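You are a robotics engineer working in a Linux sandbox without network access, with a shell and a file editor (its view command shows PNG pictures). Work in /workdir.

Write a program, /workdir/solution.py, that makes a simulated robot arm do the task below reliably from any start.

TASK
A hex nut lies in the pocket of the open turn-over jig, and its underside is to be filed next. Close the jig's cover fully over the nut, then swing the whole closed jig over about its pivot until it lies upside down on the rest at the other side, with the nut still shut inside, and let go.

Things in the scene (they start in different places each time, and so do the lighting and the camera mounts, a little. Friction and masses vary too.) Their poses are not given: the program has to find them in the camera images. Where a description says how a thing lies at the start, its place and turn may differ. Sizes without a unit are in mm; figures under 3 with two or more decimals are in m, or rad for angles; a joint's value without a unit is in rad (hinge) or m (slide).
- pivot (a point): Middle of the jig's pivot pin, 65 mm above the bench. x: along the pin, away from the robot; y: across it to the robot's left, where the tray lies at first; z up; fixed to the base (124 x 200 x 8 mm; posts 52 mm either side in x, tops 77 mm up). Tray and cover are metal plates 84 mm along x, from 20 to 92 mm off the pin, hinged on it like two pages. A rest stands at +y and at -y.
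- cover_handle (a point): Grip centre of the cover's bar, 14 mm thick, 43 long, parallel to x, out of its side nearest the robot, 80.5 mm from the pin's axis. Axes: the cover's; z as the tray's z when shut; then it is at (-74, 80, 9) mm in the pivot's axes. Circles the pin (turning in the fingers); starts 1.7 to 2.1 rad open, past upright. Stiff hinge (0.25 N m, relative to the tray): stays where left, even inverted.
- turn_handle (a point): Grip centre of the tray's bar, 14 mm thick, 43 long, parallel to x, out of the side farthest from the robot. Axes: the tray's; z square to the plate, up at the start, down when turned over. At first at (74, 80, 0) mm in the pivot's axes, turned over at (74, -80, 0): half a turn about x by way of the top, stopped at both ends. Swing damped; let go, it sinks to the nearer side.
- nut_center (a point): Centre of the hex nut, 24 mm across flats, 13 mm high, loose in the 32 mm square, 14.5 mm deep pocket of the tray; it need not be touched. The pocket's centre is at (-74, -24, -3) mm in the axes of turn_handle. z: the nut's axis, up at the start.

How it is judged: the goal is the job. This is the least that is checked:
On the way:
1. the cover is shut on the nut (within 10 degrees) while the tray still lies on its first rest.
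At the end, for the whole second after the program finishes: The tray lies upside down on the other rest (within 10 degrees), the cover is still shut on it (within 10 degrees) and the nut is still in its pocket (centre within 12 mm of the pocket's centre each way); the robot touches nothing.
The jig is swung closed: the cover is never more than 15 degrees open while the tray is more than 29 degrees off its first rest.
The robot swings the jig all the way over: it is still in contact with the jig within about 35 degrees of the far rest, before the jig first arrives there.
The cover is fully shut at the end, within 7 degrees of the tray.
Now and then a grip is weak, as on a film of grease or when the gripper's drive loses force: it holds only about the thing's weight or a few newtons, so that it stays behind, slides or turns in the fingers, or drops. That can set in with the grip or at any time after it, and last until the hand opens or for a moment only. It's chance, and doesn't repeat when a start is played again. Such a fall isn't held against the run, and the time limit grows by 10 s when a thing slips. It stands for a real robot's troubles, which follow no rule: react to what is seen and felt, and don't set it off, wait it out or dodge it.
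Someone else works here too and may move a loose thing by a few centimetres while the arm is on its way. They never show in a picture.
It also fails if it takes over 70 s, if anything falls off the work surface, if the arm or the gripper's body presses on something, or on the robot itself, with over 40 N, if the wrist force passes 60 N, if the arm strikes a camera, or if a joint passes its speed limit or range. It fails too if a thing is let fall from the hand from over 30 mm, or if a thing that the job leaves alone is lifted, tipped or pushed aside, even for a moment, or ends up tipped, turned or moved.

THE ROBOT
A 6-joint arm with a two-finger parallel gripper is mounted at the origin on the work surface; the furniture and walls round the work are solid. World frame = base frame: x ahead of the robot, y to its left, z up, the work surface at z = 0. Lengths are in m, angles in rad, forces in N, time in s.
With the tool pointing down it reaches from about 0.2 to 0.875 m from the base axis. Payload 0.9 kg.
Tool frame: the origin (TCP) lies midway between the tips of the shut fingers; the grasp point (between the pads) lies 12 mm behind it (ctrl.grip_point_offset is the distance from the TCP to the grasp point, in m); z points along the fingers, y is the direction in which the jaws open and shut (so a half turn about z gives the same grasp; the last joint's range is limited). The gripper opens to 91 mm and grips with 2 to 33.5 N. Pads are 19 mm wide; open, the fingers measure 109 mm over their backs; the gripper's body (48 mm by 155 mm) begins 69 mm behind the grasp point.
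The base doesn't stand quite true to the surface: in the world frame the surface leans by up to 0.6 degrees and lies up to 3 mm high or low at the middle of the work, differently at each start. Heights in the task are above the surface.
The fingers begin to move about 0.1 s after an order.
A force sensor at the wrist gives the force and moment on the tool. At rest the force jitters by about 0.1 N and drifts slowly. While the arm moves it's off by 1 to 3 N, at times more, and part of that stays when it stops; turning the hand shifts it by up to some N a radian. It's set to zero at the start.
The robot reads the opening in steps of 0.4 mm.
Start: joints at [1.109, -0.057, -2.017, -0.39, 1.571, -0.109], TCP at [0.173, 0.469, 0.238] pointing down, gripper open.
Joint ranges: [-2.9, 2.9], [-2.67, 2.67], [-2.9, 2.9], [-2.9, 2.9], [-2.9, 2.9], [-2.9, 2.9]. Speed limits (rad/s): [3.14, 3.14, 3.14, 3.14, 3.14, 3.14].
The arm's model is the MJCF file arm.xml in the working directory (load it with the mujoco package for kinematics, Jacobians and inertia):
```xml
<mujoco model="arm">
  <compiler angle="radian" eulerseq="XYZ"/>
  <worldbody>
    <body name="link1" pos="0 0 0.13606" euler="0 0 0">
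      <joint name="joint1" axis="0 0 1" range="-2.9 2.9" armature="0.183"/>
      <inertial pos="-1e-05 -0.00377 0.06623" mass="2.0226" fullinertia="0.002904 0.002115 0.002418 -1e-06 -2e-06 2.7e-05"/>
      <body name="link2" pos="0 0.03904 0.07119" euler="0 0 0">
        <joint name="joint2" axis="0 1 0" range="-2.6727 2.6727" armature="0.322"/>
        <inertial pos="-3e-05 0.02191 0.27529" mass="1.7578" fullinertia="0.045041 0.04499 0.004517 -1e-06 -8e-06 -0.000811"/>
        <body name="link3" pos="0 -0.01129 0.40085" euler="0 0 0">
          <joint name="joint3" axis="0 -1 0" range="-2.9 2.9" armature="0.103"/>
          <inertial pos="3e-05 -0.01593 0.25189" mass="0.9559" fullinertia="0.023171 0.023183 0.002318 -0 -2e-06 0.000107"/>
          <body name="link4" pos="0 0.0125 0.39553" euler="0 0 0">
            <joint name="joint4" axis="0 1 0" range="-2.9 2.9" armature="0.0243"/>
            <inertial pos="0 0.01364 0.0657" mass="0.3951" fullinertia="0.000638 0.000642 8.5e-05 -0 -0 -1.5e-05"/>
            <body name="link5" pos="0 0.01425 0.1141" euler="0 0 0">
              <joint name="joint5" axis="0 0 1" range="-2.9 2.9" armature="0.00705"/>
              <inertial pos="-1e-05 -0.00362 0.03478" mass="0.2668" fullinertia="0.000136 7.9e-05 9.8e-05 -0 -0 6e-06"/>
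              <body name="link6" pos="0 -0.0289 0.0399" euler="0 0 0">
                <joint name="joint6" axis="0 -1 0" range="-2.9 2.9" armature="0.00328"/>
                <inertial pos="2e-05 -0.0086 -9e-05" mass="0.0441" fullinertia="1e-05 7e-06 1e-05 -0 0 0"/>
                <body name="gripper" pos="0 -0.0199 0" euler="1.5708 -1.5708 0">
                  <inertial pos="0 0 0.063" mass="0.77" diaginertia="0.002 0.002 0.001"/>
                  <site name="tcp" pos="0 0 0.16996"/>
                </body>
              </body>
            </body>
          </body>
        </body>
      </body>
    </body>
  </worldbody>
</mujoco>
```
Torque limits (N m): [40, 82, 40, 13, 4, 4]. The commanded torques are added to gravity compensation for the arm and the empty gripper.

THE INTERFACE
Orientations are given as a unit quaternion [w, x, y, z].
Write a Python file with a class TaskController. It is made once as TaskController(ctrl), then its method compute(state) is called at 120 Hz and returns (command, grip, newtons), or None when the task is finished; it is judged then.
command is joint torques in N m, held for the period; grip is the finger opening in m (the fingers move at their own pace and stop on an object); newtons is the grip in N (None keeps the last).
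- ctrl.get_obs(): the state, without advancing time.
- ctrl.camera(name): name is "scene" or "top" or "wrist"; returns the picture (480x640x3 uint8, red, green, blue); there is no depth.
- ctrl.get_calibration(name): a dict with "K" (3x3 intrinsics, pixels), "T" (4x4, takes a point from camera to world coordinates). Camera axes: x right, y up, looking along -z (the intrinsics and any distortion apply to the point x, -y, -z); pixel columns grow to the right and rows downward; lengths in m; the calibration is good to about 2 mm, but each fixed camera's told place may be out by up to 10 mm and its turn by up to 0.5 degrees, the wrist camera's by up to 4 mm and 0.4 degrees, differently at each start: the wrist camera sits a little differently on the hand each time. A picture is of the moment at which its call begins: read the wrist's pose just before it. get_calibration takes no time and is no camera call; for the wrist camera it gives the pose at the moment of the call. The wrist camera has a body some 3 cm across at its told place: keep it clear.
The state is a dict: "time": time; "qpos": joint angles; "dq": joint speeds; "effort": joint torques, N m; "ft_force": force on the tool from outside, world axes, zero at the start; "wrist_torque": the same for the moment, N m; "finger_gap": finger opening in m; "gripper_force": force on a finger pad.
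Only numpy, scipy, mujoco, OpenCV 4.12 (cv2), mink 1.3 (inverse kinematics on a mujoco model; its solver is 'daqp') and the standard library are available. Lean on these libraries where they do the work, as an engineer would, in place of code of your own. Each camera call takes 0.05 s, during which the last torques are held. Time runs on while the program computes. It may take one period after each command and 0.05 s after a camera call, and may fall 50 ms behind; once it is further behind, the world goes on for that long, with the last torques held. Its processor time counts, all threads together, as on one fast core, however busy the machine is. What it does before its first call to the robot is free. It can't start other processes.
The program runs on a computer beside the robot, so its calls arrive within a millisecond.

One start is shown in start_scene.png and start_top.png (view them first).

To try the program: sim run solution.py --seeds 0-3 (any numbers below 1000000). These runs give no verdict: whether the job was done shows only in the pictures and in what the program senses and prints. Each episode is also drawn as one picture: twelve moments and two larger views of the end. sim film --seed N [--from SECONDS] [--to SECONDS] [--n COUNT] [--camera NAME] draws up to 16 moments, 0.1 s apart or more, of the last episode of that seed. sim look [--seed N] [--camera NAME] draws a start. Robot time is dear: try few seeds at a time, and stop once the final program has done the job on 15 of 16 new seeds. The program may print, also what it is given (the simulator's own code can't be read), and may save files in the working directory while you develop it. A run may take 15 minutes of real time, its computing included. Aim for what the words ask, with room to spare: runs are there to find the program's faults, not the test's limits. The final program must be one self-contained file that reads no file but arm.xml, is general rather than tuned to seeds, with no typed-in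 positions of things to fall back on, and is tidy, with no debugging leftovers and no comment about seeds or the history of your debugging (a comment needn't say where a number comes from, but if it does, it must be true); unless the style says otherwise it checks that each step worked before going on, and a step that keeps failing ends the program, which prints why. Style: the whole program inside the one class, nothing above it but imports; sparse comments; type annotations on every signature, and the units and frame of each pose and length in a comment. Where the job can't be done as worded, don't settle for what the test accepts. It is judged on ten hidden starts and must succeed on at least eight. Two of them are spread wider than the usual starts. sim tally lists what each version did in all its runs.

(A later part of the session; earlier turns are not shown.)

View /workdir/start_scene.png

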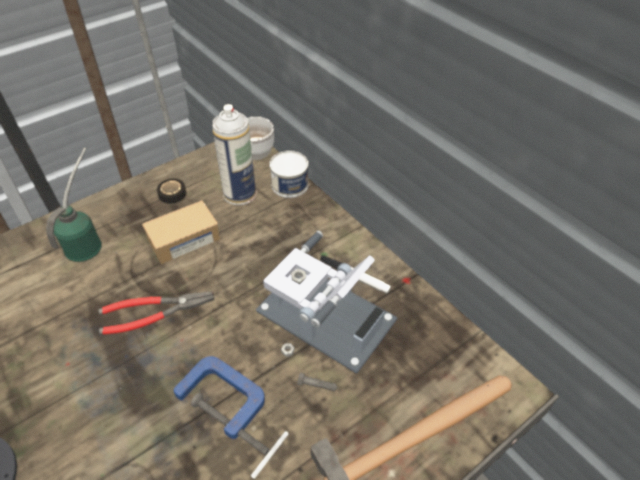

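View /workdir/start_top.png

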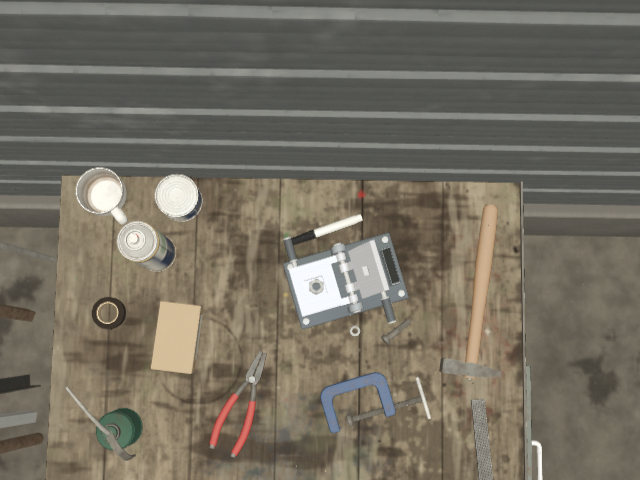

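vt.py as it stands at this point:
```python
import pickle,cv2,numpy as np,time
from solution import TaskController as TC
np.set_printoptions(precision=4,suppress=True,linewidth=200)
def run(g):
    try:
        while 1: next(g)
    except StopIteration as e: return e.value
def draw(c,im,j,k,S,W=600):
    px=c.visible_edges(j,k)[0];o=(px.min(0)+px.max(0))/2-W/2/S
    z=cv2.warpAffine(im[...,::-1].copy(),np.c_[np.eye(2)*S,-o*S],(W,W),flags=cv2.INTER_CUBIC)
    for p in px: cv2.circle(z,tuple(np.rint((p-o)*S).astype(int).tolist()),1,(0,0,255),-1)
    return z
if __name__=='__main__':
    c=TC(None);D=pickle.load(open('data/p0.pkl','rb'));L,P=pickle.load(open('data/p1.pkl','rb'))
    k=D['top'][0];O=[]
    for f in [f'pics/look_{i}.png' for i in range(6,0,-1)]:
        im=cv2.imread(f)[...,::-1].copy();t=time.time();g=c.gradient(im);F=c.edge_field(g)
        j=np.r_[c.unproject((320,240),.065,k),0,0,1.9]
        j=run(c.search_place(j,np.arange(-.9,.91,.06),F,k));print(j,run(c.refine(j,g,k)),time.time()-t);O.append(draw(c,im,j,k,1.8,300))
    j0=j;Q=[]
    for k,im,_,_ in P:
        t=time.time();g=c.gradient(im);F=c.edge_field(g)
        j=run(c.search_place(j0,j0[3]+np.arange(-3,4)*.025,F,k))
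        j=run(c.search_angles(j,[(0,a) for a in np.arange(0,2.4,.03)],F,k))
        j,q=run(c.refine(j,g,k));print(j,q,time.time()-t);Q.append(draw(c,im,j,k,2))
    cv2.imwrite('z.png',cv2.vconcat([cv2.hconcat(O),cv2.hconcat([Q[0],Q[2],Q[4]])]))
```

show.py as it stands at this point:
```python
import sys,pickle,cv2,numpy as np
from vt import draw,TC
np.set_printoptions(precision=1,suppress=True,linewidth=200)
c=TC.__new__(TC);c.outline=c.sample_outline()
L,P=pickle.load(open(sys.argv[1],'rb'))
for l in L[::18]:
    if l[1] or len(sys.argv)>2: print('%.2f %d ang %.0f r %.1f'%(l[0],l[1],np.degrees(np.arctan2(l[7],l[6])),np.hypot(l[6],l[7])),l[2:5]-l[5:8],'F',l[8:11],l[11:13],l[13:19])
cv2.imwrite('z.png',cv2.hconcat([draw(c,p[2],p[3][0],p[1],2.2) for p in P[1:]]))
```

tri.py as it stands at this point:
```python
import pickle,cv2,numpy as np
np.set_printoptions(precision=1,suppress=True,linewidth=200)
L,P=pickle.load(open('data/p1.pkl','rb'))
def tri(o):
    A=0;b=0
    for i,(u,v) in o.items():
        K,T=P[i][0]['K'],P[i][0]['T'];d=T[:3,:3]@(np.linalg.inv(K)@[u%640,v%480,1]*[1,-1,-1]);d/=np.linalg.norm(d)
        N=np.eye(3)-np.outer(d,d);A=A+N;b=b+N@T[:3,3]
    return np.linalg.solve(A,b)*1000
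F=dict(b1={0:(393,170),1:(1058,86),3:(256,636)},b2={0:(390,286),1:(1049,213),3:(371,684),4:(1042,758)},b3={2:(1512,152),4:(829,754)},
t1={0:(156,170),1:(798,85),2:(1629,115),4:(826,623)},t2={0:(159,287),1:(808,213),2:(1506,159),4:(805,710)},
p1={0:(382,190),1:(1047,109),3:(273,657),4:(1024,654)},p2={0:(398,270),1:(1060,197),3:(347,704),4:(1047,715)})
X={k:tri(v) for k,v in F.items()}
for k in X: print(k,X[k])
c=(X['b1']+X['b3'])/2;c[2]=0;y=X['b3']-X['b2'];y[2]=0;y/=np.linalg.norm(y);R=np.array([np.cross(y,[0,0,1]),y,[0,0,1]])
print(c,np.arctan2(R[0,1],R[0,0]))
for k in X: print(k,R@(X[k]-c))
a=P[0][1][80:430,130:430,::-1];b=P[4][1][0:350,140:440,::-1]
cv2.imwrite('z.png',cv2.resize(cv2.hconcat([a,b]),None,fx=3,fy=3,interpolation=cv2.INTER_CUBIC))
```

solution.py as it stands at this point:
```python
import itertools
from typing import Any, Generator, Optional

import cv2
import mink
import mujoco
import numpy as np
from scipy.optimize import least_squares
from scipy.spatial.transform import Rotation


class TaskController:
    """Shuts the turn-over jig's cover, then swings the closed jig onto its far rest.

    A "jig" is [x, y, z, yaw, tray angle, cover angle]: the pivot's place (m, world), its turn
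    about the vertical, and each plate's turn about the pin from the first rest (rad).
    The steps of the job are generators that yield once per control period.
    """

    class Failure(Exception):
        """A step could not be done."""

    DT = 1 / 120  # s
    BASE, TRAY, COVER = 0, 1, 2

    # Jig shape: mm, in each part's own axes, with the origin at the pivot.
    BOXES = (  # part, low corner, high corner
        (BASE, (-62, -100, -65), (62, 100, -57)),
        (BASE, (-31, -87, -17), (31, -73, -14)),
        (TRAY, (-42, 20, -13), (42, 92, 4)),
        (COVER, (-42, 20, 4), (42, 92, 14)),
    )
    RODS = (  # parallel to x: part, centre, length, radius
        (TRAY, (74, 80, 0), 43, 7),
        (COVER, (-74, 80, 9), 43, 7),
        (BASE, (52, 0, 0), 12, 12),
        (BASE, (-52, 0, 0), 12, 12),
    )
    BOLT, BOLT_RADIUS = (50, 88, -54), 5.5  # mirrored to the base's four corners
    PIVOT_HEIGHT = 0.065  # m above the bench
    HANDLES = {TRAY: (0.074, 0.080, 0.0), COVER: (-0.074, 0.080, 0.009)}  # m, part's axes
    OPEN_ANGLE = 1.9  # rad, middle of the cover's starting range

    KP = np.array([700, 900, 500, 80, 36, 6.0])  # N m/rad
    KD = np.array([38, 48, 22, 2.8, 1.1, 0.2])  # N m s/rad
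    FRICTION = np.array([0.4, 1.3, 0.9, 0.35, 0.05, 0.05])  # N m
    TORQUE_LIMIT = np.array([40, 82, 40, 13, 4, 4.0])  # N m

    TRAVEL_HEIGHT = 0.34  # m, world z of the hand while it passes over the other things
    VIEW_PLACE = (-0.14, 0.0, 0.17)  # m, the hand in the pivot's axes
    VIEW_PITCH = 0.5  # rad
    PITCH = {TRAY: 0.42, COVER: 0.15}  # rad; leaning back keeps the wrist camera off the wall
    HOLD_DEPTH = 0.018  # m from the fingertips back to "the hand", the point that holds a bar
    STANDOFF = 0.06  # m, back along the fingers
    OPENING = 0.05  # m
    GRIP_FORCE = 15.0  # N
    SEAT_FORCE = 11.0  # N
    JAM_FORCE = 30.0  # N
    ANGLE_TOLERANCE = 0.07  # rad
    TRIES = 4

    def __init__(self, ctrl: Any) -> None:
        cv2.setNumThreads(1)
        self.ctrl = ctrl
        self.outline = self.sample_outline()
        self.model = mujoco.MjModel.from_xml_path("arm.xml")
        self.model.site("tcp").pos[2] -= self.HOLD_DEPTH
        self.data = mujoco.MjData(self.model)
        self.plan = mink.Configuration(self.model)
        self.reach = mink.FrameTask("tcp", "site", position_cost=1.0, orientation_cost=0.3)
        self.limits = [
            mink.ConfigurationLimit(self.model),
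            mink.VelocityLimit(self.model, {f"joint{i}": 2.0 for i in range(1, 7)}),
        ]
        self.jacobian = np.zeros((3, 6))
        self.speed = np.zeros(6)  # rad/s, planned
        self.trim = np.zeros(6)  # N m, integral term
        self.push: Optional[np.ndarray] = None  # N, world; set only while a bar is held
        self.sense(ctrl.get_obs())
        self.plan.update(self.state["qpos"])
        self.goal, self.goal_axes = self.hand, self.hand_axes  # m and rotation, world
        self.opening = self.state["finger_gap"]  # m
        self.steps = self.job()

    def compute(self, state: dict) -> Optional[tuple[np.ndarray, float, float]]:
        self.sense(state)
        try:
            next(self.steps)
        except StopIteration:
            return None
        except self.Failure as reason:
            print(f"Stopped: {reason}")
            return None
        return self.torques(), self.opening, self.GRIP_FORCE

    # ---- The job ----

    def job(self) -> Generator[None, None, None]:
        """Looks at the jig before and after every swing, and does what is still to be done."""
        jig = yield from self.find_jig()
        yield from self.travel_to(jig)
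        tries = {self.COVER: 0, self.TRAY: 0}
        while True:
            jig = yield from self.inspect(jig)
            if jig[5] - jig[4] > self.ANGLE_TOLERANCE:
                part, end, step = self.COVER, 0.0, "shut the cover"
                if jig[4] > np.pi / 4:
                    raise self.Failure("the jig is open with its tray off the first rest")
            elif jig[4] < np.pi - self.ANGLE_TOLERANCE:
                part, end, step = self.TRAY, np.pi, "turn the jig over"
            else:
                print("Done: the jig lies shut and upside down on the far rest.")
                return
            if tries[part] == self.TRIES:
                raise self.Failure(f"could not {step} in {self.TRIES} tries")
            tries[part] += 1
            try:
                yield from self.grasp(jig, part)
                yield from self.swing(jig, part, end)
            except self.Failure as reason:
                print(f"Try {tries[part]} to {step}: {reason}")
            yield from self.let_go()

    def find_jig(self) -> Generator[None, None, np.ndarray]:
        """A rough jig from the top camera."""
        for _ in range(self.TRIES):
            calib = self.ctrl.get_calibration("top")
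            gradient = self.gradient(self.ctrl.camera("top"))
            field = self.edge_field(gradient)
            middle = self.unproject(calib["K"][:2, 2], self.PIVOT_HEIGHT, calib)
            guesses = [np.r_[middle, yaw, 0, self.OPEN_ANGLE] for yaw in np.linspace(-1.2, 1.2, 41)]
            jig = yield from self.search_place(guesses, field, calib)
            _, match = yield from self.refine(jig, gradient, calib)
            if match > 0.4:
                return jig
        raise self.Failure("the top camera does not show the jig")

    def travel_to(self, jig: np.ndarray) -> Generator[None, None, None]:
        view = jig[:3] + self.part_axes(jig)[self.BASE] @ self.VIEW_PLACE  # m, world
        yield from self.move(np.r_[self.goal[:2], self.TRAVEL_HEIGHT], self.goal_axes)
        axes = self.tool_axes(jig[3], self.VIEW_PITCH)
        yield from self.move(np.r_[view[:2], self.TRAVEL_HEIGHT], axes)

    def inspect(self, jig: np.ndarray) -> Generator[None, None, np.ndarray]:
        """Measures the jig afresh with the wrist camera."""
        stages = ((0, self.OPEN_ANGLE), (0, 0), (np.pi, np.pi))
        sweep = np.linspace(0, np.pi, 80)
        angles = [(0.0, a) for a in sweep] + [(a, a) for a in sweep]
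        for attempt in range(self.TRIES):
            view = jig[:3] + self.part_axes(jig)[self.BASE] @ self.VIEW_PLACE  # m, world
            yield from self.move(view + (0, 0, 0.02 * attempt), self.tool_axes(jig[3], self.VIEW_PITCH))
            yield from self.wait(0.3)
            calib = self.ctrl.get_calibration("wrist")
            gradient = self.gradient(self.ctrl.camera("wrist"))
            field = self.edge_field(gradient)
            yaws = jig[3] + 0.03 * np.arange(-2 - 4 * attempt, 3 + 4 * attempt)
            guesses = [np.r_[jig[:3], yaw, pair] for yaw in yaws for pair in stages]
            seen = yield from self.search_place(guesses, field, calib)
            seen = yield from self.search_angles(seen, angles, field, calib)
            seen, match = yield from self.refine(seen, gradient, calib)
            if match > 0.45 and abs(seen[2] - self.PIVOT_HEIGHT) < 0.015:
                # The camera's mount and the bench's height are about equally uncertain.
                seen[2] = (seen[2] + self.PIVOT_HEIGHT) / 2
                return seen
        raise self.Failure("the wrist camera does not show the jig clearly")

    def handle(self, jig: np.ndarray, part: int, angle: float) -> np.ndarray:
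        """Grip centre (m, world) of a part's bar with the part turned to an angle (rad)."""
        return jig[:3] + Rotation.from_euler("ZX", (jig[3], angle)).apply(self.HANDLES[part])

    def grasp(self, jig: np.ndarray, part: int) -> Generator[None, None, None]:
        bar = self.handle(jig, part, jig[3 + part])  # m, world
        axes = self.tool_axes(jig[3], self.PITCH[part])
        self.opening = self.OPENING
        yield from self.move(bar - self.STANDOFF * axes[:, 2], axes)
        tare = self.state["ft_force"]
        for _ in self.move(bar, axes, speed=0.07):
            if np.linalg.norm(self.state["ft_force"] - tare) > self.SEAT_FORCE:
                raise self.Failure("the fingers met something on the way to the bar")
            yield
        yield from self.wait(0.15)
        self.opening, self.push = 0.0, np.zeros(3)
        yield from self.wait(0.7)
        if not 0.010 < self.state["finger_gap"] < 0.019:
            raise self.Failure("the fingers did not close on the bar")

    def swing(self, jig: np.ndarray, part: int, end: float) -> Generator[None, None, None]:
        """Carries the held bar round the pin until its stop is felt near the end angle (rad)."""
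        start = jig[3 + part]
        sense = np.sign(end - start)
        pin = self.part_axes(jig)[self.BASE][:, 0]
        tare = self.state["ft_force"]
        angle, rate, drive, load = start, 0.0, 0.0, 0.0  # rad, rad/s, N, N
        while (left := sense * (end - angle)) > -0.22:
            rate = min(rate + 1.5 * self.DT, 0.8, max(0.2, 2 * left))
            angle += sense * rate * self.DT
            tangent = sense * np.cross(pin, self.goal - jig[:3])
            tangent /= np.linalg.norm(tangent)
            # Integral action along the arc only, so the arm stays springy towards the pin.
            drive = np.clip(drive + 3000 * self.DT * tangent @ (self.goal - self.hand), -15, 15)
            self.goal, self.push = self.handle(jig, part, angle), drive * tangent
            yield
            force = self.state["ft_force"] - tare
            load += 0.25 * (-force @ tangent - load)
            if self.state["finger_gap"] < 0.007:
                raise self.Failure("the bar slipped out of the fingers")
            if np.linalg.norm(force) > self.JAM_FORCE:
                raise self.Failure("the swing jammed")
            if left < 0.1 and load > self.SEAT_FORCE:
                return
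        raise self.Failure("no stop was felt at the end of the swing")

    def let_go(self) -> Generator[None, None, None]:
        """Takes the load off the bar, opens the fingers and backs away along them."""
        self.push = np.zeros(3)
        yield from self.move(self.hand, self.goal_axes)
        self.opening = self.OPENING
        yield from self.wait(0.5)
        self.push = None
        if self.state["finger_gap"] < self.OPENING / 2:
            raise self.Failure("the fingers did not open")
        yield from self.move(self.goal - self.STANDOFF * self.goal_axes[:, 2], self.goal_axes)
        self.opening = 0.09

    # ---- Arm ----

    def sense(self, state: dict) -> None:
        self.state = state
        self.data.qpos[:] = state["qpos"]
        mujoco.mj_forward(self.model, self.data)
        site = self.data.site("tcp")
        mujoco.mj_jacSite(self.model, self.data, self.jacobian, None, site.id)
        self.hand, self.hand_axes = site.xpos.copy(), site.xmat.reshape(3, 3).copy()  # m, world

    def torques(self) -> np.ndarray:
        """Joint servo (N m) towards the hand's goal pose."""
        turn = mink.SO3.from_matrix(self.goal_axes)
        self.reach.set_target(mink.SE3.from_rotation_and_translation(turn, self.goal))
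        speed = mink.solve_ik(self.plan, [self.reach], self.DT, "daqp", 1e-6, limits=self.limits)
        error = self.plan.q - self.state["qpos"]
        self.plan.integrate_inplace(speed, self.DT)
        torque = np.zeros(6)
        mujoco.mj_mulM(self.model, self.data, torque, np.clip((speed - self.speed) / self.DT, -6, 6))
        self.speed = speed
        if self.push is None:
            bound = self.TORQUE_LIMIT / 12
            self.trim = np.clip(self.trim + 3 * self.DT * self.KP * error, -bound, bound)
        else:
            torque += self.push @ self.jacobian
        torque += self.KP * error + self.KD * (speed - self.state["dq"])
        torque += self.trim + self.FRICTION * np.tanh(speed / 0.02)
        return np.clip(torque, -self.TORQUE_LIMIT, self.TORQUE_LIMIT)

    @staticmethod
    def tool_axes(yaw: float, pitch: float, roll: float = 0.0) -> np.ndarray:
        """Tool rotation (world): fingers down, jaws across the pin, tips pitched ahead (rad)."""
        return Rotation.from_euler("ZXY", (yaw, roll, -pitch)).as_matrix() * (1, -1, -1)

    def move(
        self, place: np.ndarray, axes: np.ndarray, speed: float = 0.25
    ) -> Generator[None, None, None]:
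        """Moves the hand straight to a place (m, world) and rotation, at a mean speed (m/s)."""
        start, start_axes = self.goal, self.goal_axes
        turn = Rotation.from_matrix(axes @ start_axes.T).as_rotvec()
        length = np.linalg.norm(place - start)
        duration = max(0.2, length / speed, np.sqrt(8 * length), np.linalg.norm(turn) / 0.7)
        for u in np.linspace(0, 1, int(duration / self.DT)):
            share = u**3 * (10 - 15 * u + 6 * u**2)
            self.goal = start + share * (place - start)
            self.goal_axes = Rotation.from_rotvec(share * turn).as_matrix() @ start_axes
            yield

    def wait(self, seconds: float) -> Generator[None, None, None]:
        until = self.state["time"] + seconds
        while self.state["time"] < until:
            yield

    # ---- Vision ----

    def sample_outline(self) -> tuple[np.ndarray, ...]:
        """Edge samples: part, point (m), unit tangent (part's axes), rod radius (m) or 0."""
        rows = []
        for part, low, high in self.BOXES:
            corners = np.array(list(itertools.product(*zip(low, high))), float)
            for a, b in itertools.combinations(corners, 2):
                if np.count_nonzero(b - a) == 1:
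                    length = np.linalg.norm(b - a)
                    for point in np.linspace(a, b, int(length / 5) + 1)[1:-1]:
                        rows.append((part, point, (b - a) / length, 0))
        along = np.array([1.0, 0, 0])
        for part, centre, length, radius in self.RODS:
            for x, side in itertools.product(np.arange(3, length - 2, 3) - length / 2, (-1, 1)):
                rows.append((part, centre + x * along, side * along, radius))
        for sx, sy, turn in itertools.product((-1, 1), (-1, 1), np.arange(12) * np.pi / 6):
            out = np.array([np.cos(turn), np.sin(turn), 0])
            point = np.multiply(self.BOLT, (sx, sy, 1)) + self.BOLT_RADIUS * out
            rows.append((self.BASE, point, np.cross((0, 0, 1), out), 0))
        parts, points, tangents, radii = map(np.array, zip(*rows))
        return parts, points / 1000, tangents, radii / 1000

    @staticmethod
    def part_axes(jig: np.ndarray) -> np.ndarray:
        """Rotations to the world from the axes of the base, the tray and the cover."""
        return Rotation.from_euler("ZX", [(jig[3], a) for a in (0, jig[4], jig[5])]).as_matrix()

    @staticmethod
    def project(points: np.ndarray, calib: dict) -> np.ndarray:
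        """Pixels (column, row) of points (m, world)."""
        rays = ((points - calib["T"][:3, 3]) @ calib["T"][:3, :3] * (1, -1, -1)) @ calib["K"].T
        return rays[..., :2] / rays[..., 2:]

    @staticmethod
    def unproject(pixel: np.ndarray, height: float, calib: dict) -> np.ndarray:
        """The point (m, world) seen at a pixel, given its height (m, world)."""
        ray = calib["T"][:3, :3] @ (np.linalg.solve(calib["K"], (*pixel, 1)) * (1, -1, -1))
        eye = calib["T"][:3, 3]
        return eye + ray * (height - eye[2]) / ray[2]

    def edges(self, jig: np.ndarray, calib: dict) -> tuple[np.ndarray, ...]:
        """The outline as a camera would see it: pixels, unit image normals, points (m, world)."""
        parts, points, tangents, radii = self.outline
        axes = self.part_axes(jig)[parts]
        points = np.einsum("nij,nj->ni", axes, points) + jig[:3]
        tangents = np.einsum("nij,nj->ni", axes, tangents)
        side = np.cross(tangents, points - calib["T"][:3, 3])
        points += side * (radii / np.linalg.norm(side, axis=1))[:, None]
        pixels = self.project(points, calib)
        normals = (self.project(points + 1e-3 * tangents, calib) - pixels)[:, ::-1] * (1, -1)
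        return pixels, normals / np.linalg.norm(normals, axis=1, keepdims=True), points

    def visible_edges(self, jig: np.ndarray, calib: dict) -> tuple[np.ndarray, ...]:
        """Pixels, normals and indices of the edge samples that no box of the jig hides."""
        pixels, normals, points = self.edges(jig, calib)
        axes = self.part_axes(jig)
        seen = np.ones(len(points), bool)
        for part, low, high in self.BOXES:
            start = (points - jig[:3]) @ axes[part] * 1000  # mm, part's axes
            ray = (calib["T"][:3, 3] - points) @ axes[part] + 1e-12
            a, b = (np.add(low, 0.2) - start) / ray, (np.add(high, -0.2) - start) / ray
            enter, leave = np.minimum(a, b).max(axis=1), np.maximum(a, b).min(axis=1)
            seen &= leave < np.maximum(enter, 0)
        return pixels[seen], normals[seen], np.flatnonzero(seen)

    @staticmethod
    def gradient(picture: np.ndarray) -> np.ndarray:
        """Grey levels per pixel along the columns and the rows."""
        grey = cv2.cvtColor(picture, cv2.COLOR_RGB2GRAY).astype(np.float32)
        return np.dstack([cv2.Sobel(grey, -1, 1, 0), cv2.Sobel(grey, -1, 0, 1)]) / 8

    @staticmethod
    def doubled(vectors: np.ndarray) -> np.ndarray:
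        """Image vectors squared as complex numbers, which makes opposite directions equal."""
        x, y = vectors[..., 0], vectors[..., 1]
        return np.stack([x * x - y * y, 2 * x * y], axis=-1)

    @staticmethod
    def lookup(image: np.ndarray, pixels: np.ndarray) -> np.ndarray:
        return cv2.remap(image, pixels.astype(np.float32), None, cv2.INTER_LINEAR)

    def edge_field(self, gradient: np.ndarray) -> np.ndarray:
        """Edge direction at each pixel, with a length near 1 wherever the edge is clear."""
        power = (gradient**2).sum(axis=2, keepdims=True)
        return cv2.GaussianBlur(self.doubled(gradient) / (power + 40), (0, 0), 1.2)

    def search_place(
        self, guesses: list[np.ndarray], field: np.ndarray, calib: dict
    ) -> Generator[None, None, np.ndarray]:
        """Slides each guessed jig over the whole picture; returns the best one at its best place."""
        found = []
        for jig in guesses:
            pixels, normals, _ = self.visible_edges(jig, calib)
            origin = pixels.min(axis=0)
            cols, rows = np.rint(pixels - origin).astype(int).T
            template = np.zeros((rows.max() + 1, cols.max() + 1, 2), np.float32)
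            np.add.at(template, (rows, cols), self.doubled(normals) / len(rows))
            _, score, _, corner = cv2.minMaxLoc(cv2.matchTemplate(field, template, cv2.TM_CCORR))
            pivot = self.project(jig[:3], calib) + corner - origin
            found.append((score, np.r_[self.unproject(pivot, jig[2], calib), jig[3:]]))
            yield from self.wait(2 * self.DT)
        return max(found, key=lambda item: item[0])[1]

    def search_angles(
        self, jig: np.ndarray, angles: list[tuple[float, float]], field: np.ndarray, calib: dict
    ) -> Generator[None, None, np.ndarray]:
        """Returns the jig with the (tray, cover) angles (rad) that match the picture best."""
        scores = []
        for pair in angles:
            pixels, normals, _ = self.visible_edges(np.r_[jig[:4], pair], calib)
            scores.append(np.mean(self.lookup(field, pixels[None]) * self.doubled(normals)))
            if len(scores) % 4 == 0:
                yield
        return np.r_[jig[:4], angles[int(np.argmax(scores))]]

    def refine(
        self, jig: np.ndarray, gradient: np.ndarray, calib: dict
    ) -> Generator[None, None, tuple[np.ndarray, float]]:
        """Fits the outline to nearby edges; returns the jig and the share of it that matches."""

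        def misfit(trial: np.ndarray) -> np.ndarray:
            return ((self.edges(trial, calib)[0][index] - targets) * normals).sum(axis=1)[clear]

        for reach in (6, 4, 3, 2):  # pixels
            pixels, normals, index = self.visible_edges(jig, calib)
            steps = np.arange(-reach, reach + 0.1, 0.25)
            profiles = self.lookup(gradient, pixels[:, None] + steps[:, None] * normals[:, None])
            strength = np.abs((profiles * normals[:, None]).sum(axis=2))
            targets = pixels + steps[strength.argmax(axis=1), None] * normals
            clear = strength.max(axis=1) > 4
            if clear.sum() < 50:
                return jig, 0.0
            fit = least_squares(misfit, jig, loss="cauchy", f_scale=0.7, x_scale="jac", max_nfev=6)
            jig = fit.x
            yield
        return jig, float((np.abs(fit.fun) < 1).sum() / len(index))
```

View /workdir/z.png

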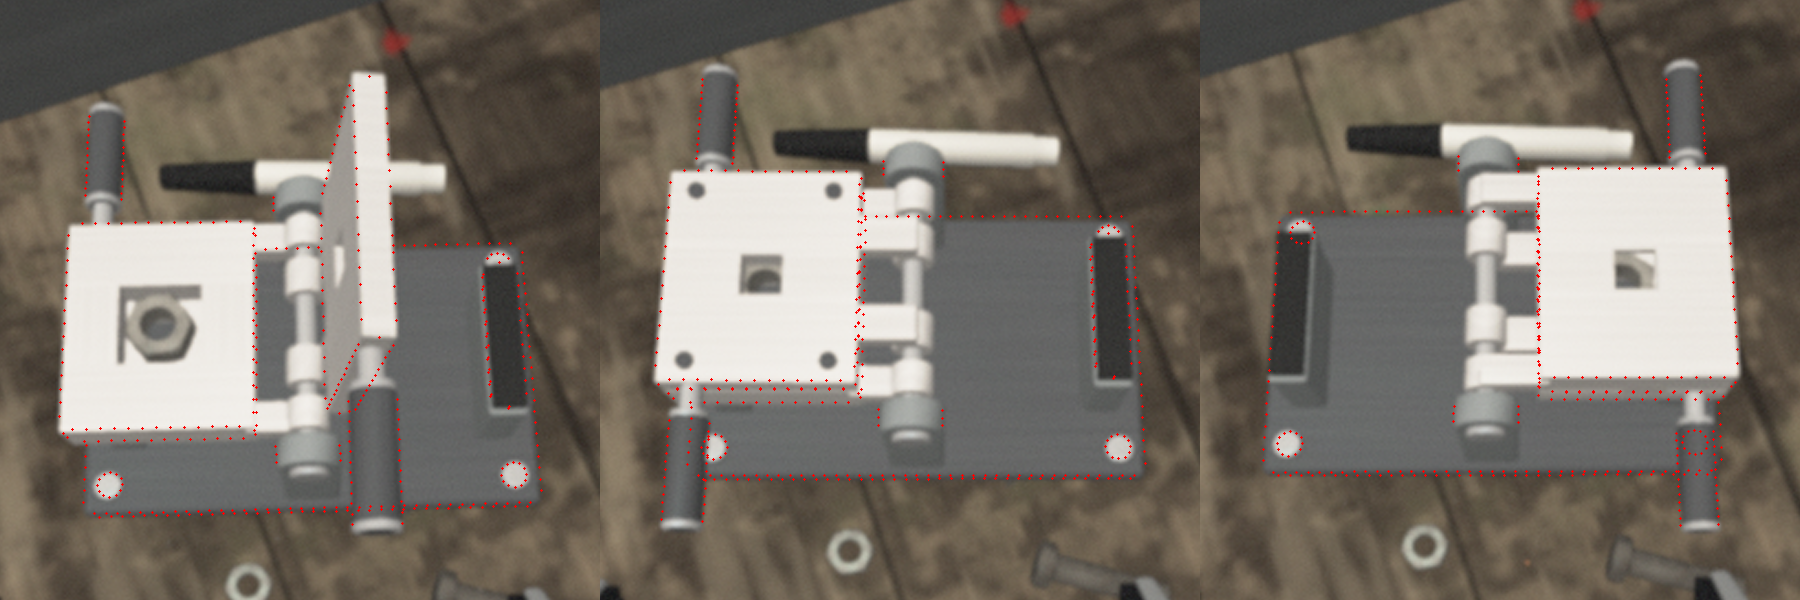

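```bash
cd /workdir; cat > fit.py <<'E'
import pickle,numpy as np
from vt import *
from scipy.optimize import least_squares
from scipy.spatial.transform import Rotation as Ro
c=TC.__new__(TC)
def setg(g):
    tb,tt,ct,px,py0,py1,pz,pz2,bx,by,bz,br,pr,infl=g;i=infl
    c.BOXES=((0,(-62,-100,-65),(62,100,-57)),(0,(-px,-py1,pz-.5),(px,-py0,pz)),(0,(-px,py0,pz2-.5),(px,py1,pz2)),(1,(-42-i,20-i,tb),(42+i,92+i,tt)),(2,(-42-i,20-i,tt),(42+i,92+i,ct)))
    c.BOLT=(bx,by,bz);c.BOLT_RADIUS=br;c.RODS=TC.RODS[:2]+((0,(52,0,0),12,pr),(0,(-52,0,0),12,pr))
    return c.sample_outline()
g0=np.array([-12.5,4.5,13.5,29,74,86,-14,-13,50,88,-54,5.5,12,0.]);o0=setg(g0)
D=[setg(g0+.01*e) for e in np.eye(len(g0))];dP=np.array([(d[1]-o0[1])*100 for d in D]);dR=np.array([(d[3]-o0[3])*100 for d in D])
def lin(g): c.outline=(o0[0],o0[1]+np.tensordot(g-g0,dP,1),o0[2],o0[3]+(g-g0)@dR)
P=pickle.load(open('data/r_188140463.pkl','rb'))[1][1:];Q=pickle.load(open('data/p1.pkl','rb'))[1]
V=[(p[1],p[2],np.r_[p[3][0][:4],a]) for p,a in zip(P,[(0,1.725),(0,0),(np.pi,np.pi)])]+[(Q[i][0],Q[i][1],np.array(j)) for i,j in ((0,[.5452,-.0012,.0645,-.3368,0,1.725]),(4,[.5467,-.0013,.0644,-.3358,0,1.725]))]
x=np.r_[g0,np.zeros(7*len(V))];n=len(g0)
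def st(x,i):
    k,im,j=V[i];d=x[n+7*i:n+7*i+7];T=k['T'].copy();R=Ro.from_rotvec(d[3:6]/100).as_matrix();T[:3,:3]=R@T[:3,:3];T[:3,3]=j[:3]+R@(T[:3,3]-j[:3])+d[:3]/1e3
    return j+[0,0,0,0,0,d[6]/100*(1<j[5]<2)],dict(K=k['K'],T=T)
for reach in (3,3,2,2,1.5):
    lin(x[:n]);M=[]
    for i in range(len(V)):
        p,nr,ix=c.visible_edges(*st(x,i));s=np.arange(-reach,reach+.1,.25);S=np.abs((c.lookup(c.gradient(V[i][1]),p[:,None]+s[:,None]*nr[:,None])*nr[:,None]).sum(2));ok=S.max(1)>4
        M.append((ix[ok],(p+s[S.argmax(1),None]*nr)[ok],nr[ok]))
    def f(x):
        lin(x[:n]);return np.concatenate([((c.edges(*st(x,i))[0][ix]-t)*nr).sum(1) for i,(ix,t,nr) in enumerate(M)]+[.1*(x[:n]-g0),.01*x[n:]])
    r=least_squares(f,x,loss='cauchy',f_scale=.5);x=r.x;print(x[:n].round(1),np.median(abs(r.fun)))
print(x[n:].reshape(-1,7).round(2))
E
python fit.py
```

```text
[-13.5   4.5  14.4  30.9  74.6  88.5 -15.6 -16.9  50.5  89.4 -53.5   5.9  11.1   0.6] 0.4578375083323587
[-13.5   4.5  14.5  31.3  74.8  88.9 -16.1 -17.7  50.6  89.5 -53.2   6.   11.    0.7] 0.5120551486789559
[-13.5   4.6  14.5  31.2  74.7  88.8 -16.1 -17.8  50.7  89.5 -53.    5.9  11.1   0.6] 0.4939217659143882
[-13.5   4.6  14.5  31.2  74.7  88.8 -16.2 -17.7  50.6  89.4 -53.    5.9  11.1   0.6] 0.4848423668329867
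[-13.3   4.6  14.6  31.2  74.7  88.7 -16.  -17.8  50.6  89.4 -53.1   5.9  11.1   0.6] 0.45443540729459275
[[-0.95 -0.09  2.68 -0.77  0.51 -0.45 -0.63]
 [-0.66 -0.46  2.72  0.02  0.48  0.24  0.  ]
 [-0.8   0.54  1.94 -0.78  0.64 -0.52  0.  ]
 [-0.1  -0.89  1.16 -0.77 -0.07 -0.34 -0.43]
 [-1.43  0.17  1.99 -0.89  0.03 -0.48 -1.1 ]]
```

```bash
cd /workdir; python - <<'E'
s=open('solution.py').read()
def R(a,b):
    global s
    assert a in s,a
    s=s.replace(a,b)
R("(BASE, (-31, -87, -17), (31, -73, -14)),","(BASE, (-31, -88, -17), (31, -74, -15)),\n        (BASE, (-31, 74, -17), (31, 88, -15)),")
R("(50, 88, -54), 5.5","(50, 88.5, -54), 5.7")
R("0), 12, 12)","0), 12, 11)")
R("INTER_LINEAR","INTER_CUBIC")
R("(np.abs(fit.fun) < 1)","(np.abs(fit.fun) < 1.5)")
R("HOLD_DEPTH = 0.018","HOLD_DEPTH = 0.021")
R("GRIP_FORCE = 15.0","GRIP_FORCE = 13.0")
R("JAM_FORCE = 30.0","JAM_FORCE = 38.0")
R("> -0.22:","> -0.18:")
R('''        tare = self.state["ft_force"]
        for _''','''        self.tare = self.state["ft_force"].copy()
        for _''')
R('''        tare = self.state["ft_force"]
''','')
R("- tare","- self.tare")
R("        self.sense(ctrl.get","        self.tare = np.zeros(3)  # N, world\n        self.sense(ctrl.get")
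open('solution.py','w').write(s)
E
cat solution.py wrap.txt > dev.py; sim run dev.py --seeds 1-5
```

```text
seed 1: ran (29.11 s)
  peaks (forces smoothed over 0.04 s; joint_speed as a share of its limit): {'wrist_N': 20.4, 'joint_speed': 0.5}
  printed:
    1.1 top [ 0.57   -0.0475  0.0467  0.3108  0.0658  1.858 ] 0.81
    6.3 wrist [ 0.5739 -0.0573  0.0606  0.3162  0.0154  2.0154] 0.71
     swing 2 t 8.9-11.9 end [-73.6  77.1  16.8] Fmax 15.0 gap 13.1..13.9 pad 12.9..13.4
    15.4 wrist [ 0.5739 -0.0573  0.0608  0.3154  0.0073  0.0158] 0.69
     swing 1 t 18.5-23.9 end [ 75.  -83.4  -6. ] Fmax 25.1 gap 13.1..13.9 pad 12.9..13.1
    27.8 wrist [ 0.5743 -0.0579  0.0609  0.3142  3.1236  3.064 ] 0.68
    Done: the jig lies shut and upside down on the far rest.
    data/r_188363104.pkl
seed 2: ran (28.43 s)
  peaks (forces smoothed over 0.04 s; joint_speed as a share of its limit): {'wrist_N': 24.48, 'joint_speed': 0.37}
  printed:
    1.1 top [ 0.55   -0.0423  0.0571 -0.2875  0.0302  1.8597] 0.88
    6.1 wrist [ 0.5394 -0.0458  0.058  -0.2914  0.0324  1.8557] 0.79
     swing 2 t 8.6-12.3 end [-74.   80.8   3. ] Fmax 17.0 gap 12.7..13.1 pad 12.9..13.2
    15.8 wrist [ 0.54   -0.0459  0.0566 -0.2949  0.0748  0.0351] 0.73
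     swing 1 t 18.9-23.3 end [ 75.9 -78.3   8.3] Fmax 27.2 gap 13.9..13.9 pad 12.8..13.1
    27.1 wrist [ 0.539  -0.0464  0.0594 -0.2926  3.1232  3.1097] 0.71
    Done: the jig lies shut and upside down on the far rest.
    data/r_188363954.pkl
seed 3: ran (28.43 s)
  peaks (forces smoothed over 0.04 s; joint_speed as a share of its limit): {'wrist_N': 25.79, 'joint_speed': 0.49}
  printed:
    1.1 top [ 0.5292 -0.0425  0.0515  0.0631  0.0129  1.8162] 0.77
    6.1 wrist [ 0.5286 -0.0332  0.0577  0.0574  0.0579  1.7122] 0.71
     swing 2 t 8.5-11.9 end [-72.8  79.4   6.1] Fmax 12.0 gap 13.1..13.9 pad 12.7..13.0
    15.4 wrist [ 0.529  -0.0331  0.0583  0.0543  0.0766  0.0485] 0.69
     swing 1 t 18.5-23.3 end [ 75.8 -80.4   2.2] Fmax 27.1 gap 13.9..13.9 pad 12.9..13.1
    27.1 wrist [ 0.5289 -0.0334  0.0583  0.0638  3.1294  3.1187] 0.69
    Done: the jig lies shut and upside down on the far rest.
    data/r_188361567.pkl
seed 4: ran (28.98 s)
  peaks (forces smoothed over 0.04 s; joint_speed as a share of its limit): {'wrist_N': 25.87, 'joint_speed': 0.42}
  printed:
    1.1 top [ 0.5839 -0.1261  0.0522 -0.2989  0.0447  1.9888] 0.9
    6.3 wrist [ 0.5926 -0.1315  0.0627 -0.2868  0.0113  1.9846] 0.8
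     swing 2 t 8.9-12.7 end [-73.2  80.2   4.2] Fmax 13.7 gap 12.7..13.1 pad 12.9..13.2
    16.2 wrist [ 0.5928 -0.1317  0.0615 -0.2906  0.1068  0.0306] 0.73
     swing 1 t 19.3-23.9 end [ 75.7 -80.5   5.8] Fmax 26.4 gap 13.5..13.9 pad 12.9..13.0
    27.7 wrist [ 0.5922 -0.1322  0.0621 -0.2936  3.0879  3.1204] 0.69
    Done: the jig lies shut and upside down on the far rest.
    data/r_188363187.pkl
seed 5: ran (29.03 s)
  peaks (forces smoothed over 0.04 s; joint_speed as a share of its limit): {'wrist_N': 21.37, 'joint_speed': 0.4}
  printed:
    1.1 top [ 0.5884 -0.0403  0.0494 -0.1573  0.0389  1.9419] 0.86
    6.1 wrist [ 0.5906 -0.0425  0.0601 -0.1533  0.0313  1.9421] 0.85
     swing 2 t 8.6-12.4 end [-73.5  80.9   3.5] Fmax 14.7 gap 12.7..13.9 pad 12.7..13.2
    16.0 wrist [ 0.591  -0.0423  0.0594 -0.1526  0.0237  0.0426] 0.7
     swing 1 t 19.0-23.9 end [ 75.1 -78.9   2.2] Fmax 23.4 gap 13.5..13.9 pad 12.9..13.1
    27.7 wrist [ 0.5903 -0.0429  0.0609 -0.1547  3.129   3.1425] 0.68
    Done: the jig lies shut and upside down on the far rest.
    data/r_188386636.pkl
seed 1 drawn, picture: /workdir/pics/film_8_1.png
seed 2 drawn, picture: /workdir/pics/film_8_2.png
seed 3 drawn, picture: /workdir/pics/film_8_3.png
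seed 4 drawn, picture: /workdir/pics/film_8_4.png
seed 5 drawn, picture: /workdir/pics/film_8_5.png
5 run
```

```bash
cd /workdir; python show.py data/r_188363187.pkl | cut -c1-90 | tail -32
python - <<'E'
s=open('fit.py').read()
s=s.replace("x=np.r_[g0,np.zeros(7","""import glob
V=[]
for f in sorted(glob.glob('data/r_*')):
    P=pickle.load(open(f,'rb'))[1][1:];print(f,P[0][1]['K'][0])
    V+=[(p[1],p[2],np.r_[p[3][0][:4],a]) for p,a in zip(P,[(0,P[0][3][0][5]),(0,0),(np.pi,np.pi)])]
x=np.r_[g0,np.zeros(7""").replace("(3,3,2,2,1.5)","(3,2,1.5)").replace("f_scale=.5","f_scale=.5,max_nfev=15")
exec(s)
E
```

View /workdir/z.png

```text
12.55 2 ang 4 r 80.2 [-0.6  0.3  0.1] F [2.6 2.3 3.8] [12.7 13. ] [ 0.  -1.3 -1.1  1.1  1.
19.35 1 ang 6 r 80.0 [0.1 0.  0.3] F [-1.1  1.8 -0.4] [13.9 13. ] [-0.1 -0.3  0.3  0.3  0.
19.50 1 ang 7 r 80.0 [ 0.2 -0.3  2.3] F [ 5.3  2.5 -4.8] [13.9 13. ] [-0.1 -4.1 -0.5  1.2 
19.65 1 ang 10 r 80.5 [ 0.2 -1.1  3.2] F [ 5.1  3.2 -6.6] [13.9 13. ] [-0.1 -5.5 -1.4  0.2
19.80 1 ang 15 r 81.4 [ 0.1 -2.4  3. ] F [ 1.8  4.6 -6.7] [13.9 13. ] [-0.9 -5.6 -1.9  0. 
19.95 1 ang 22 r 82.8 [ 0.  -3.9  2.1] F [ 0.7  5.8 -6.3] [13.9 13. ] [ -2.   -4.6  -1.7  
20.10 1 ang 29 r 84.2 [-0.1 -5.4  0.9] F [-1.6  7.5 -4.6] [13.9 13. ] [ -3.1  -3.3  -1.5  
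20.25 1 ang 36 r 85.7 [-0.1 -6.9 -0.4] F [-4.9  9.8 -2.5] [13.9 13. ] [ -4.3  -1.7  -1.1  
20.40 1 ang 42 r 87.3 [-0.2 -8.2 -2. ] F [-8.5 11.6 -0.4] [13.9 13. ] [ -5.4   0.3  -0.7  
20.55 1 ang 49 r 88.9 [-0.4 -9.3 -3.8] F [-13.9  13.4   2.6] [13.9 13. ] [ -6.4   2.8  -0.
20.70 1 ang 56 r 90.5 [ -0.6 -10.   -6.1] F [-19.3  15.5   6.6] [13.9 13. ] [ -7.2   5.7  
20.85 1 ang 64 r 91.9 [-2.2 -7.2 -9.8] F [-20.8  14.    9.7] [13.9 13. ] [ -4.9   8.4  -0.
21.00 1 ang 74 r 92.5 [ -4.1  -1.1 -12.7] F [-18.5  12.   11.6] [13.9 13. ] [-1.   9.5 -2.
21.15 1 ang 85 r 92.0 [ -5.    5.8 -12.9] F [-12.9   7.6  11.3] [13.9 12.9] [ 2.8  8.3 -4.
21.30 1 ang 92 r 91.1 [ -4.9   7.8 -11.2] F [-7.5  4.8  9.1] [13.9 12.9] [ 3.7  5.7 -5.  2
21.45 1 ang 96 r 90.7 [ -4.9   4.6 -10.3] F [-5.4  3.6  8.3] [13.9 12.9] [ 2.2  4.4 -5.4 2
21.60 1 ang 100 r 90.2 [ -4.8   1.4 -10.1] F [-2.6  3.2  6.7] [13.9 13. ] [ 0.6  4.8 -5.9 
21.75 1 ang 106 r 89.2 [-4.7  1.5 -9.1] F [-0.   3.4  4.3] [13.9 13. ] [ 0.7  3.6 -6.2 16.
21.90 1 ang 113 r 88.1 [-4.6  2.  -8. ] F [3.1 3.4 2.9] [13.9 13. ] [ 1.2  2.2 -6.7 14.9  
22.05 1 ang 120 r 87.1 [-4.4  2.1 -7. ] F [5.8 4.5 2.3] [13.9 13. ] [ 1.4  1.2 -7.  12.8  
22.20 1 ang 127 r 86.2 [-4.1  2.4 -6. ] F [7.8 3.7 1. ] [13.9 13. ] [ 1.6  0.4 -7.  11.   
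22.35 1 ang 134 r 85.5 [-3.8  2.7 -5.1] F [8.8 3.3 0.3] [13.9 13. ] [ 1.8 -0.1 -6.9  8.8  
22.50 1 ang 140 r 84.7 [-3.4  2.7 -4.1] F [8.8 3.2 0.6] [13.9 13. ] [ 1.9 -0.6 -6.7  6.8  
22.65 1 ang 147 r 83.9 [-3.1  2.6 -3.2] F [8.5 2.9 1. ] [13.9 13. ] [ 1.9 -1.1 -6.5  4.7  
22.80 1 ang 154 r 83.1 [-2.7  2.3 -2.4] F [8.  2.1 1.4] [13.9 13. ] [ 1.7 -1.4 -6.2  2.7  
22.95 1 ang 161 r 82.3 [-2.4  1.9 -1.5] F [ 9.5  1.9 -0.1] [13.9 13. ] [ 1.6 -2.  -5.8  1.
23.10 1 ang 166 r 81.8 [-2.1  1.6 -0.8] F [ 9.6  1.5 -0.2] [13.9 13. ] [ 1.4 -2.5 -5.5  0.
23.25 1 ang 170 r 81.4 [-1.9  1.3 -0.3] F [10.4  1.6 -0.1] [13.9 13. ] [ 1.5 -3.  -5.   0.
23.40 1 ang 173 r 81.1 [-1.7  1.1  0. ] F [10.7  1.2 -0.9] [13.9 13. ] [ 1.7 -3.2 -4.6  0.
23.55 1 ang 175 r 80.9 [-1.5  0.9  0.2] F [10.7  1.5 -1. ] [13.5 13. ] [ 1.8 -3.2 -4.3  0.
23.70 1 ang 176 r 80.7 [-1.6  0.7 -0.7] F [2.1 1.8 4.4] [13.5 13. ] [ 1.6 -1.7 -3.7  1.3 -
23.85 1 ang 176 r 80.7 [-1.7  0.5 -2.9] F [-5.4  2.1 10.9] [13.5 13. ] [ 1.3  1.3 -1.8  5.
data/r_188140463.pkl [399.2843   0.     316.3207]
data/r_188361567.pkl [399.2843   0.     316.3207]
data/r_188363104.pkl [399.2843   0.     316.3207]
data/r_188363187.pkl [399.2843   0.     316.3207]
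data/r_188363954.pkl [399.2843   0.     316.3207]
data/r_188386636.pkl [399.2843   0.     316.3207]
[-13.6   4.3  14.3  30.6  73.9  87.7 -15.  -15.6  50.3  88.9 -53.3   5.9  11.2   0.4] 0.4115501909349486
[-13.9   4.5  14.4  31.2  74.3  88.  -16.  -16.3  50.4  88.9 -53.2   5.9  11.2   0.5] 0.3637705627802009
[-13.6   4.4  14.4  31.2  74.3  88.  -15.9 -16.3  50.4  88.9 -53.2   5.9  11.2   0.5] 0.3179795408013696
[[-0.4   0.05  1.3  -0.85  0.64 -0.35 -1.36]
 [-0.07 -0.24  1.27 -0.12  0.4   0.23 -0.  ]
 [-0.69  0.42  1.7  -0.88  0.47 -0.48  0.  ]
 [ 0.63  0.12  1.76 -0.93  1.16 -0.3  -1.39]
 [ 0.99 -0.14  1.86 -0.17  0.92 -0.42  0.  ]
 [-0.27  0.59  2.3  -1.04 -0.92  0.07 -0.  ]
 [-0.44 -0.35  3.03  0.36 -0.56 -0.12  0.  ]
 [-0.   -0.19  2.64  0.35  0.16  0.09  0.  ]
 [-0.24  0.32  2.44 -0.96 -0.65 -0.64 -0.  ]
 [-0.67  0.12  2.26  0.26 -0.63  0.19  0.03]
 [-0.16 -0.24  1.46  0.51 -0.36  0.03 -0.  ]
 [-0.36 -0.22  0.54  0.85 -0.72 -0.25 -0.  ]
 [ 0.07  0.05  3.26 -0.4   0.6  -0.33 -1.26]
 [ 0.6  -0.31  2.41 -0.1   0.38 -0.48  0.  ]
 [-0.08  0.41  3.46 -0.83  0.56 -0.53  0.  ]
 [-0.16  0.25  2.31 -1.41  0.12 -0.28 -2.29]
 [ 0.19  0.07  1.99 -0.6   0.41  0.03 -0.  ]
 [-0.38  0.38  2.29 -0.98 -0.13 -0.14  0.  ]]
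```

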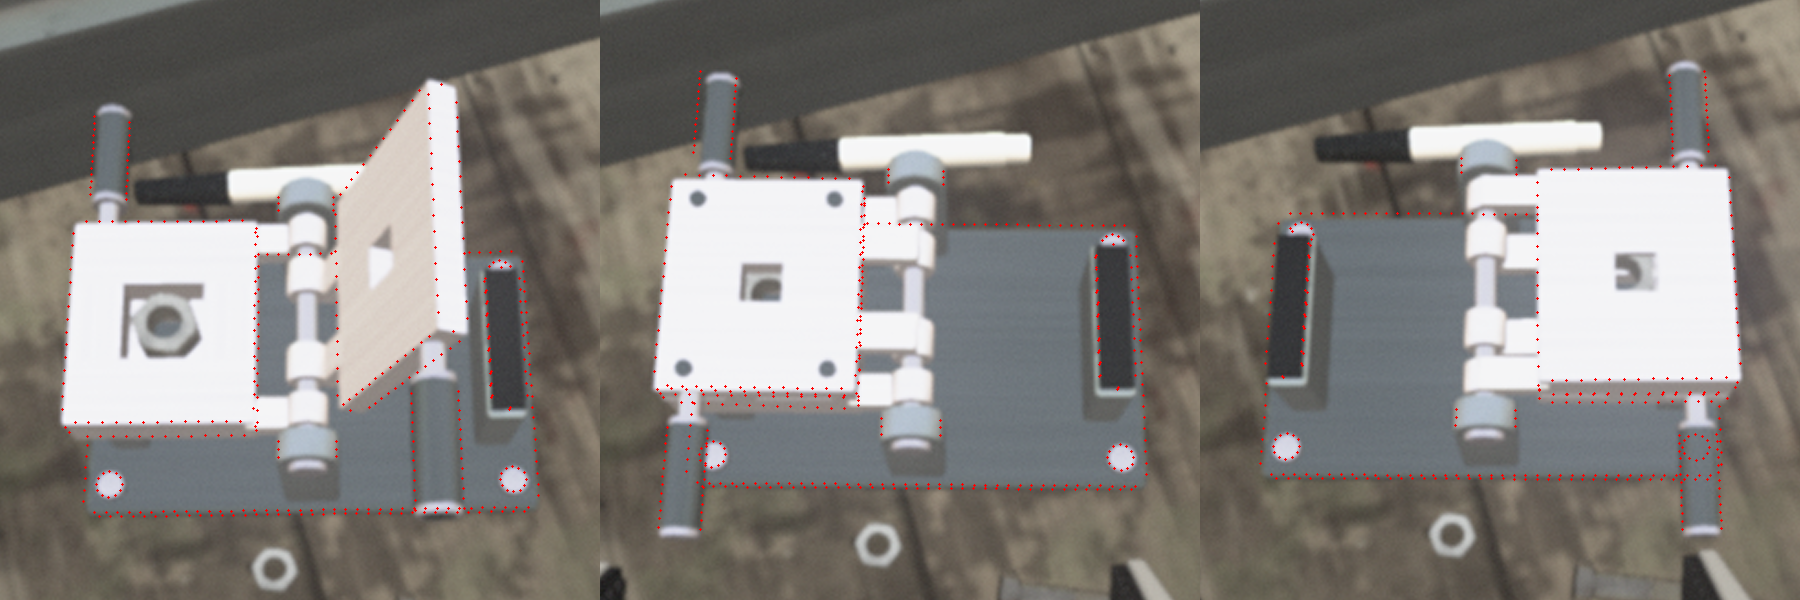

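```bash
cd /workdir; python - <<'E'
s=open('solution.py').read()
def R(a,b):
    global s
    assert a in s,a
    s=s.replace(a,b)
R('''        def misfit(trial: np.ndarray) -> np.ndarray:
            return ((self.edges(trial, calib)[0][index] - targets) * normals).sum(axis=1)[clear]
''','''        def expand(values: np.ndarray) -> np.ndarray:
            # One angle is fitted: the tray is either on its first rest or shut on the cover.
            return np.insert(values, 4, values[4] if lifted else 0.0)

        def misfit(values: np.ndarray) -> np.ndarray:
            offsets = self.edges(expand(values), calib)[0][index] - targets
            return (offsets * normals).sum(axis=1)[clear]

        lifted = jig[4] > 0''')
R('''            fit = least_squares(misfit, jig, loss="cauchy", f_scale=0.7, x_scale="jac", max_nfev=6)
            jig = fit.x
''','''            fit = least_squares(
                misfit, np.delete(jig, 4), loss="cauchy", f_scale=0.7, x_scale="jac", max_nfev=10
            )
            jig = expand(fit.x)
''')
R("[(a, a) for a in sweep]","[(a, a) for a in sweep if a > 0.25]")
R('''            view = jig[:3] + self.part_axes(jig)[self.BASE] @ self.VIEW_PLACE  # m, world
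            yield from self.move(view + (0, 0, 0.02 * attempt), self.tool_axes(jig[3], self.VIEW_PITCH))
''','''            view, axes = self.viewpoint(jig)
            yield from self.move(view + (0, 0, 0.02 * attempt), axes)
''')
R('''    def travel_to(self, jig: np.ndarray) -> Generator[None, None, None]:
        view = jig[:3] + self.part_axes(jig)[self.BASE] @ self.VIEW_PLACE  # m, world
''','''    def viewpoint(self, jig: np.ndarray) -> tuple[np.ndarray, np.ndarray]:
        """The hand's place (m) and rotation (world) for looking at the jig."""
        place = jig[:3] + self.part_axes(jig)[self.BASE] @ self.VIEW_PLACE
        return place, self.tool_axes(jig[3], self.VIEW_PITCH)

    def travel_to(self, jig: np.ndarray) -> Generator[None, None, None]:
        view, axes = self.viewpoint(jig)
''')
R("        axes = self.tool_axes(jig[3], self.VIEW_PITCH)\n","")
R('''            if match > 0.45 and abs(seen[2] - self.PIVOT_HEIGHT) < 0.015:
                # The camera's mount and the bench's height are about equally uncertain.
                seen[2] = (seen[2] + self.PIVOT_HEIGHT) / 2
                return seen
        raise self.Failure("the wrist camera does not show the jig clearly")''','''            if match < 0.5 or abs(seen[2] - self.PIVOT_HEIGHT) > 0.02:
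                continue
            # The bench fixes the pivot's height better than the jig's size in the picture does.
            seen[:3] = self.unproject(self.project(seen[:3], calib), self.PIVOT_HEIGHT, calib)
            between_rests = 0 < seen[4] < np.pi - self.ANGLE_TOLERANCE
            if not between_rests or abs(seen[4] - jig[4]) < self.ANGLE_TOLERANCE:
                return seen
            jig = seen
        raise self.Failure("the wrist camera does not show the jig clearly and at rest")''')
R('''        start = jig[3 + part]
''','''        start = jig[3 + part]
        jig = np.r_[jig[:3] + self.hand - self.handle(jig, part, start), jig[3:]]  # as felt
''')
R('''def tool_axes(yaw: float, pitch: float, roll: float = 0.0)''','def tool_axes(yaw: float, pitch: float)')
R('"ZXY", (yaw, roll, -pitch)','"ZY", (yaw, -pitch)')
open('solution.py','w').write(s)
E
cat > off.py <<'E'
import glob,pickle,sys
from vt import *
c=TC.__new__(TC);c.outline=c.sample_outline();c.wait=lambda s:iter(())
sw=np.linspace(0,np.pi,80);A=[(0.,a) for a in sw]+[(a,a) for a in sw if a>.25]
for f in sorted(glob.glob('data/r_*')):
    for n,k,im,(j,_) in pickle.load(open(f,'rb'))[1][1:]:
        g=c.gradient(im);F=c.edge_field(g)
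        s=run(c.search_place([np.r_[j[:2]+.01,.065,j[3]+.015+y,p] for y in .03*np.arange(-2,3) for p in ((0,1.9),(0,0),(np.pi,np.pi))],F,k))
        s=run(c.search_angles(s,A,F,k));print(f,s[5].round(2),*run(c.refine(s,g,k)))
E
python off.py
```

```text
data/r_188140463.pkl 1.75 [ 0.5466 -0.0004  0.0641 -0.3356  0.      1.7331] 0.7697674418604651
data/r_188140463.pkl 0.0 [ 0.5471 -0.0006  0.0629 -0.3335  0.      0.0356] 0.6943765281173594
data/r_188140463.pkl 3.1 [ 0.546  -0.0013  0.0655 -0.3384  3.1366  3.1366] 0.7027707808564232
data/r_188361567.pkl 1.71 [ 0.5281 -0.0328  0.0606  0.0573  0.      1.7164] 0.7093023255813954
data/r_188361567.pkl 0.0 [ 0.5285 -0.0329  0.0599  0.0605  0.      0.023 ] 0.6356968215158925
data/r_188361567.pkl 3.14 [ 0.5288 -0.0334  0.0585  0.0643  3.1269  3.1269] 0.7027707808564232
data/r_188363104.pkl 2.03 [ 0.5738 -0.0573  0.0613  0.316   0.      2.0155] 0.7216981132075472
data/r_188363104.pkl 0.0 [ 0.5739 -0.0573  0.0609  0.3162  0.      0.0155] 0.684596577017115
data/r_188363104.pkl 3.14 [ 0.5741 -0.0581  0.0614  0.3151  3.1254  3.1254] 0.6750629722921915
data/r_188363187.pkl 1.99 [ 0.5925 -0.1314  0.0633 -0.2869  0.      1.9849] 0.8117647058823529
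data/r_188363187.pkl 0.0 [ 0.5927 -0.1315  0.0617 -0.2883  0.      0.0304] 0.7097560975609756
data/r_188363187.pkl 3.14 [ 0.5922 -0.1322  0.0622 -0.2949  3.0914  3.0914] 0.6742857142857143
data/r_188363954.pkl 1.87 [ 0.5392 -0.0455  0.0595 -0.2913  0.      1.8567] 0.7780373831775701
data/r_188363954.pkl 0.0 [ 0.5396 -0.0456  0.0583 -0.2886  0.      0.0256] 0.7114914425427873
data/r_188363954.pkl 3.14 [ 0.539  -0.0464  0.0594 -0.2916  3.1239  3.1239] 0.7128463476070529
data/r_188386636.pkl 1.95 [ 0.5904 -0.0421  0.0611 -0.1534  0.      1.9455] 0.812206572769953
data/r_188386636.pkl 0.0 [ 0.591  -0.0422  0.0599 -0.1514  0.      0.0387] 0.7121951219512195
data/r_188386636.pkl 3.06 [ 0.5904 -0.0428  0.0608 -0.1548  3.135   3.135 ] 0.6851385390428212
```

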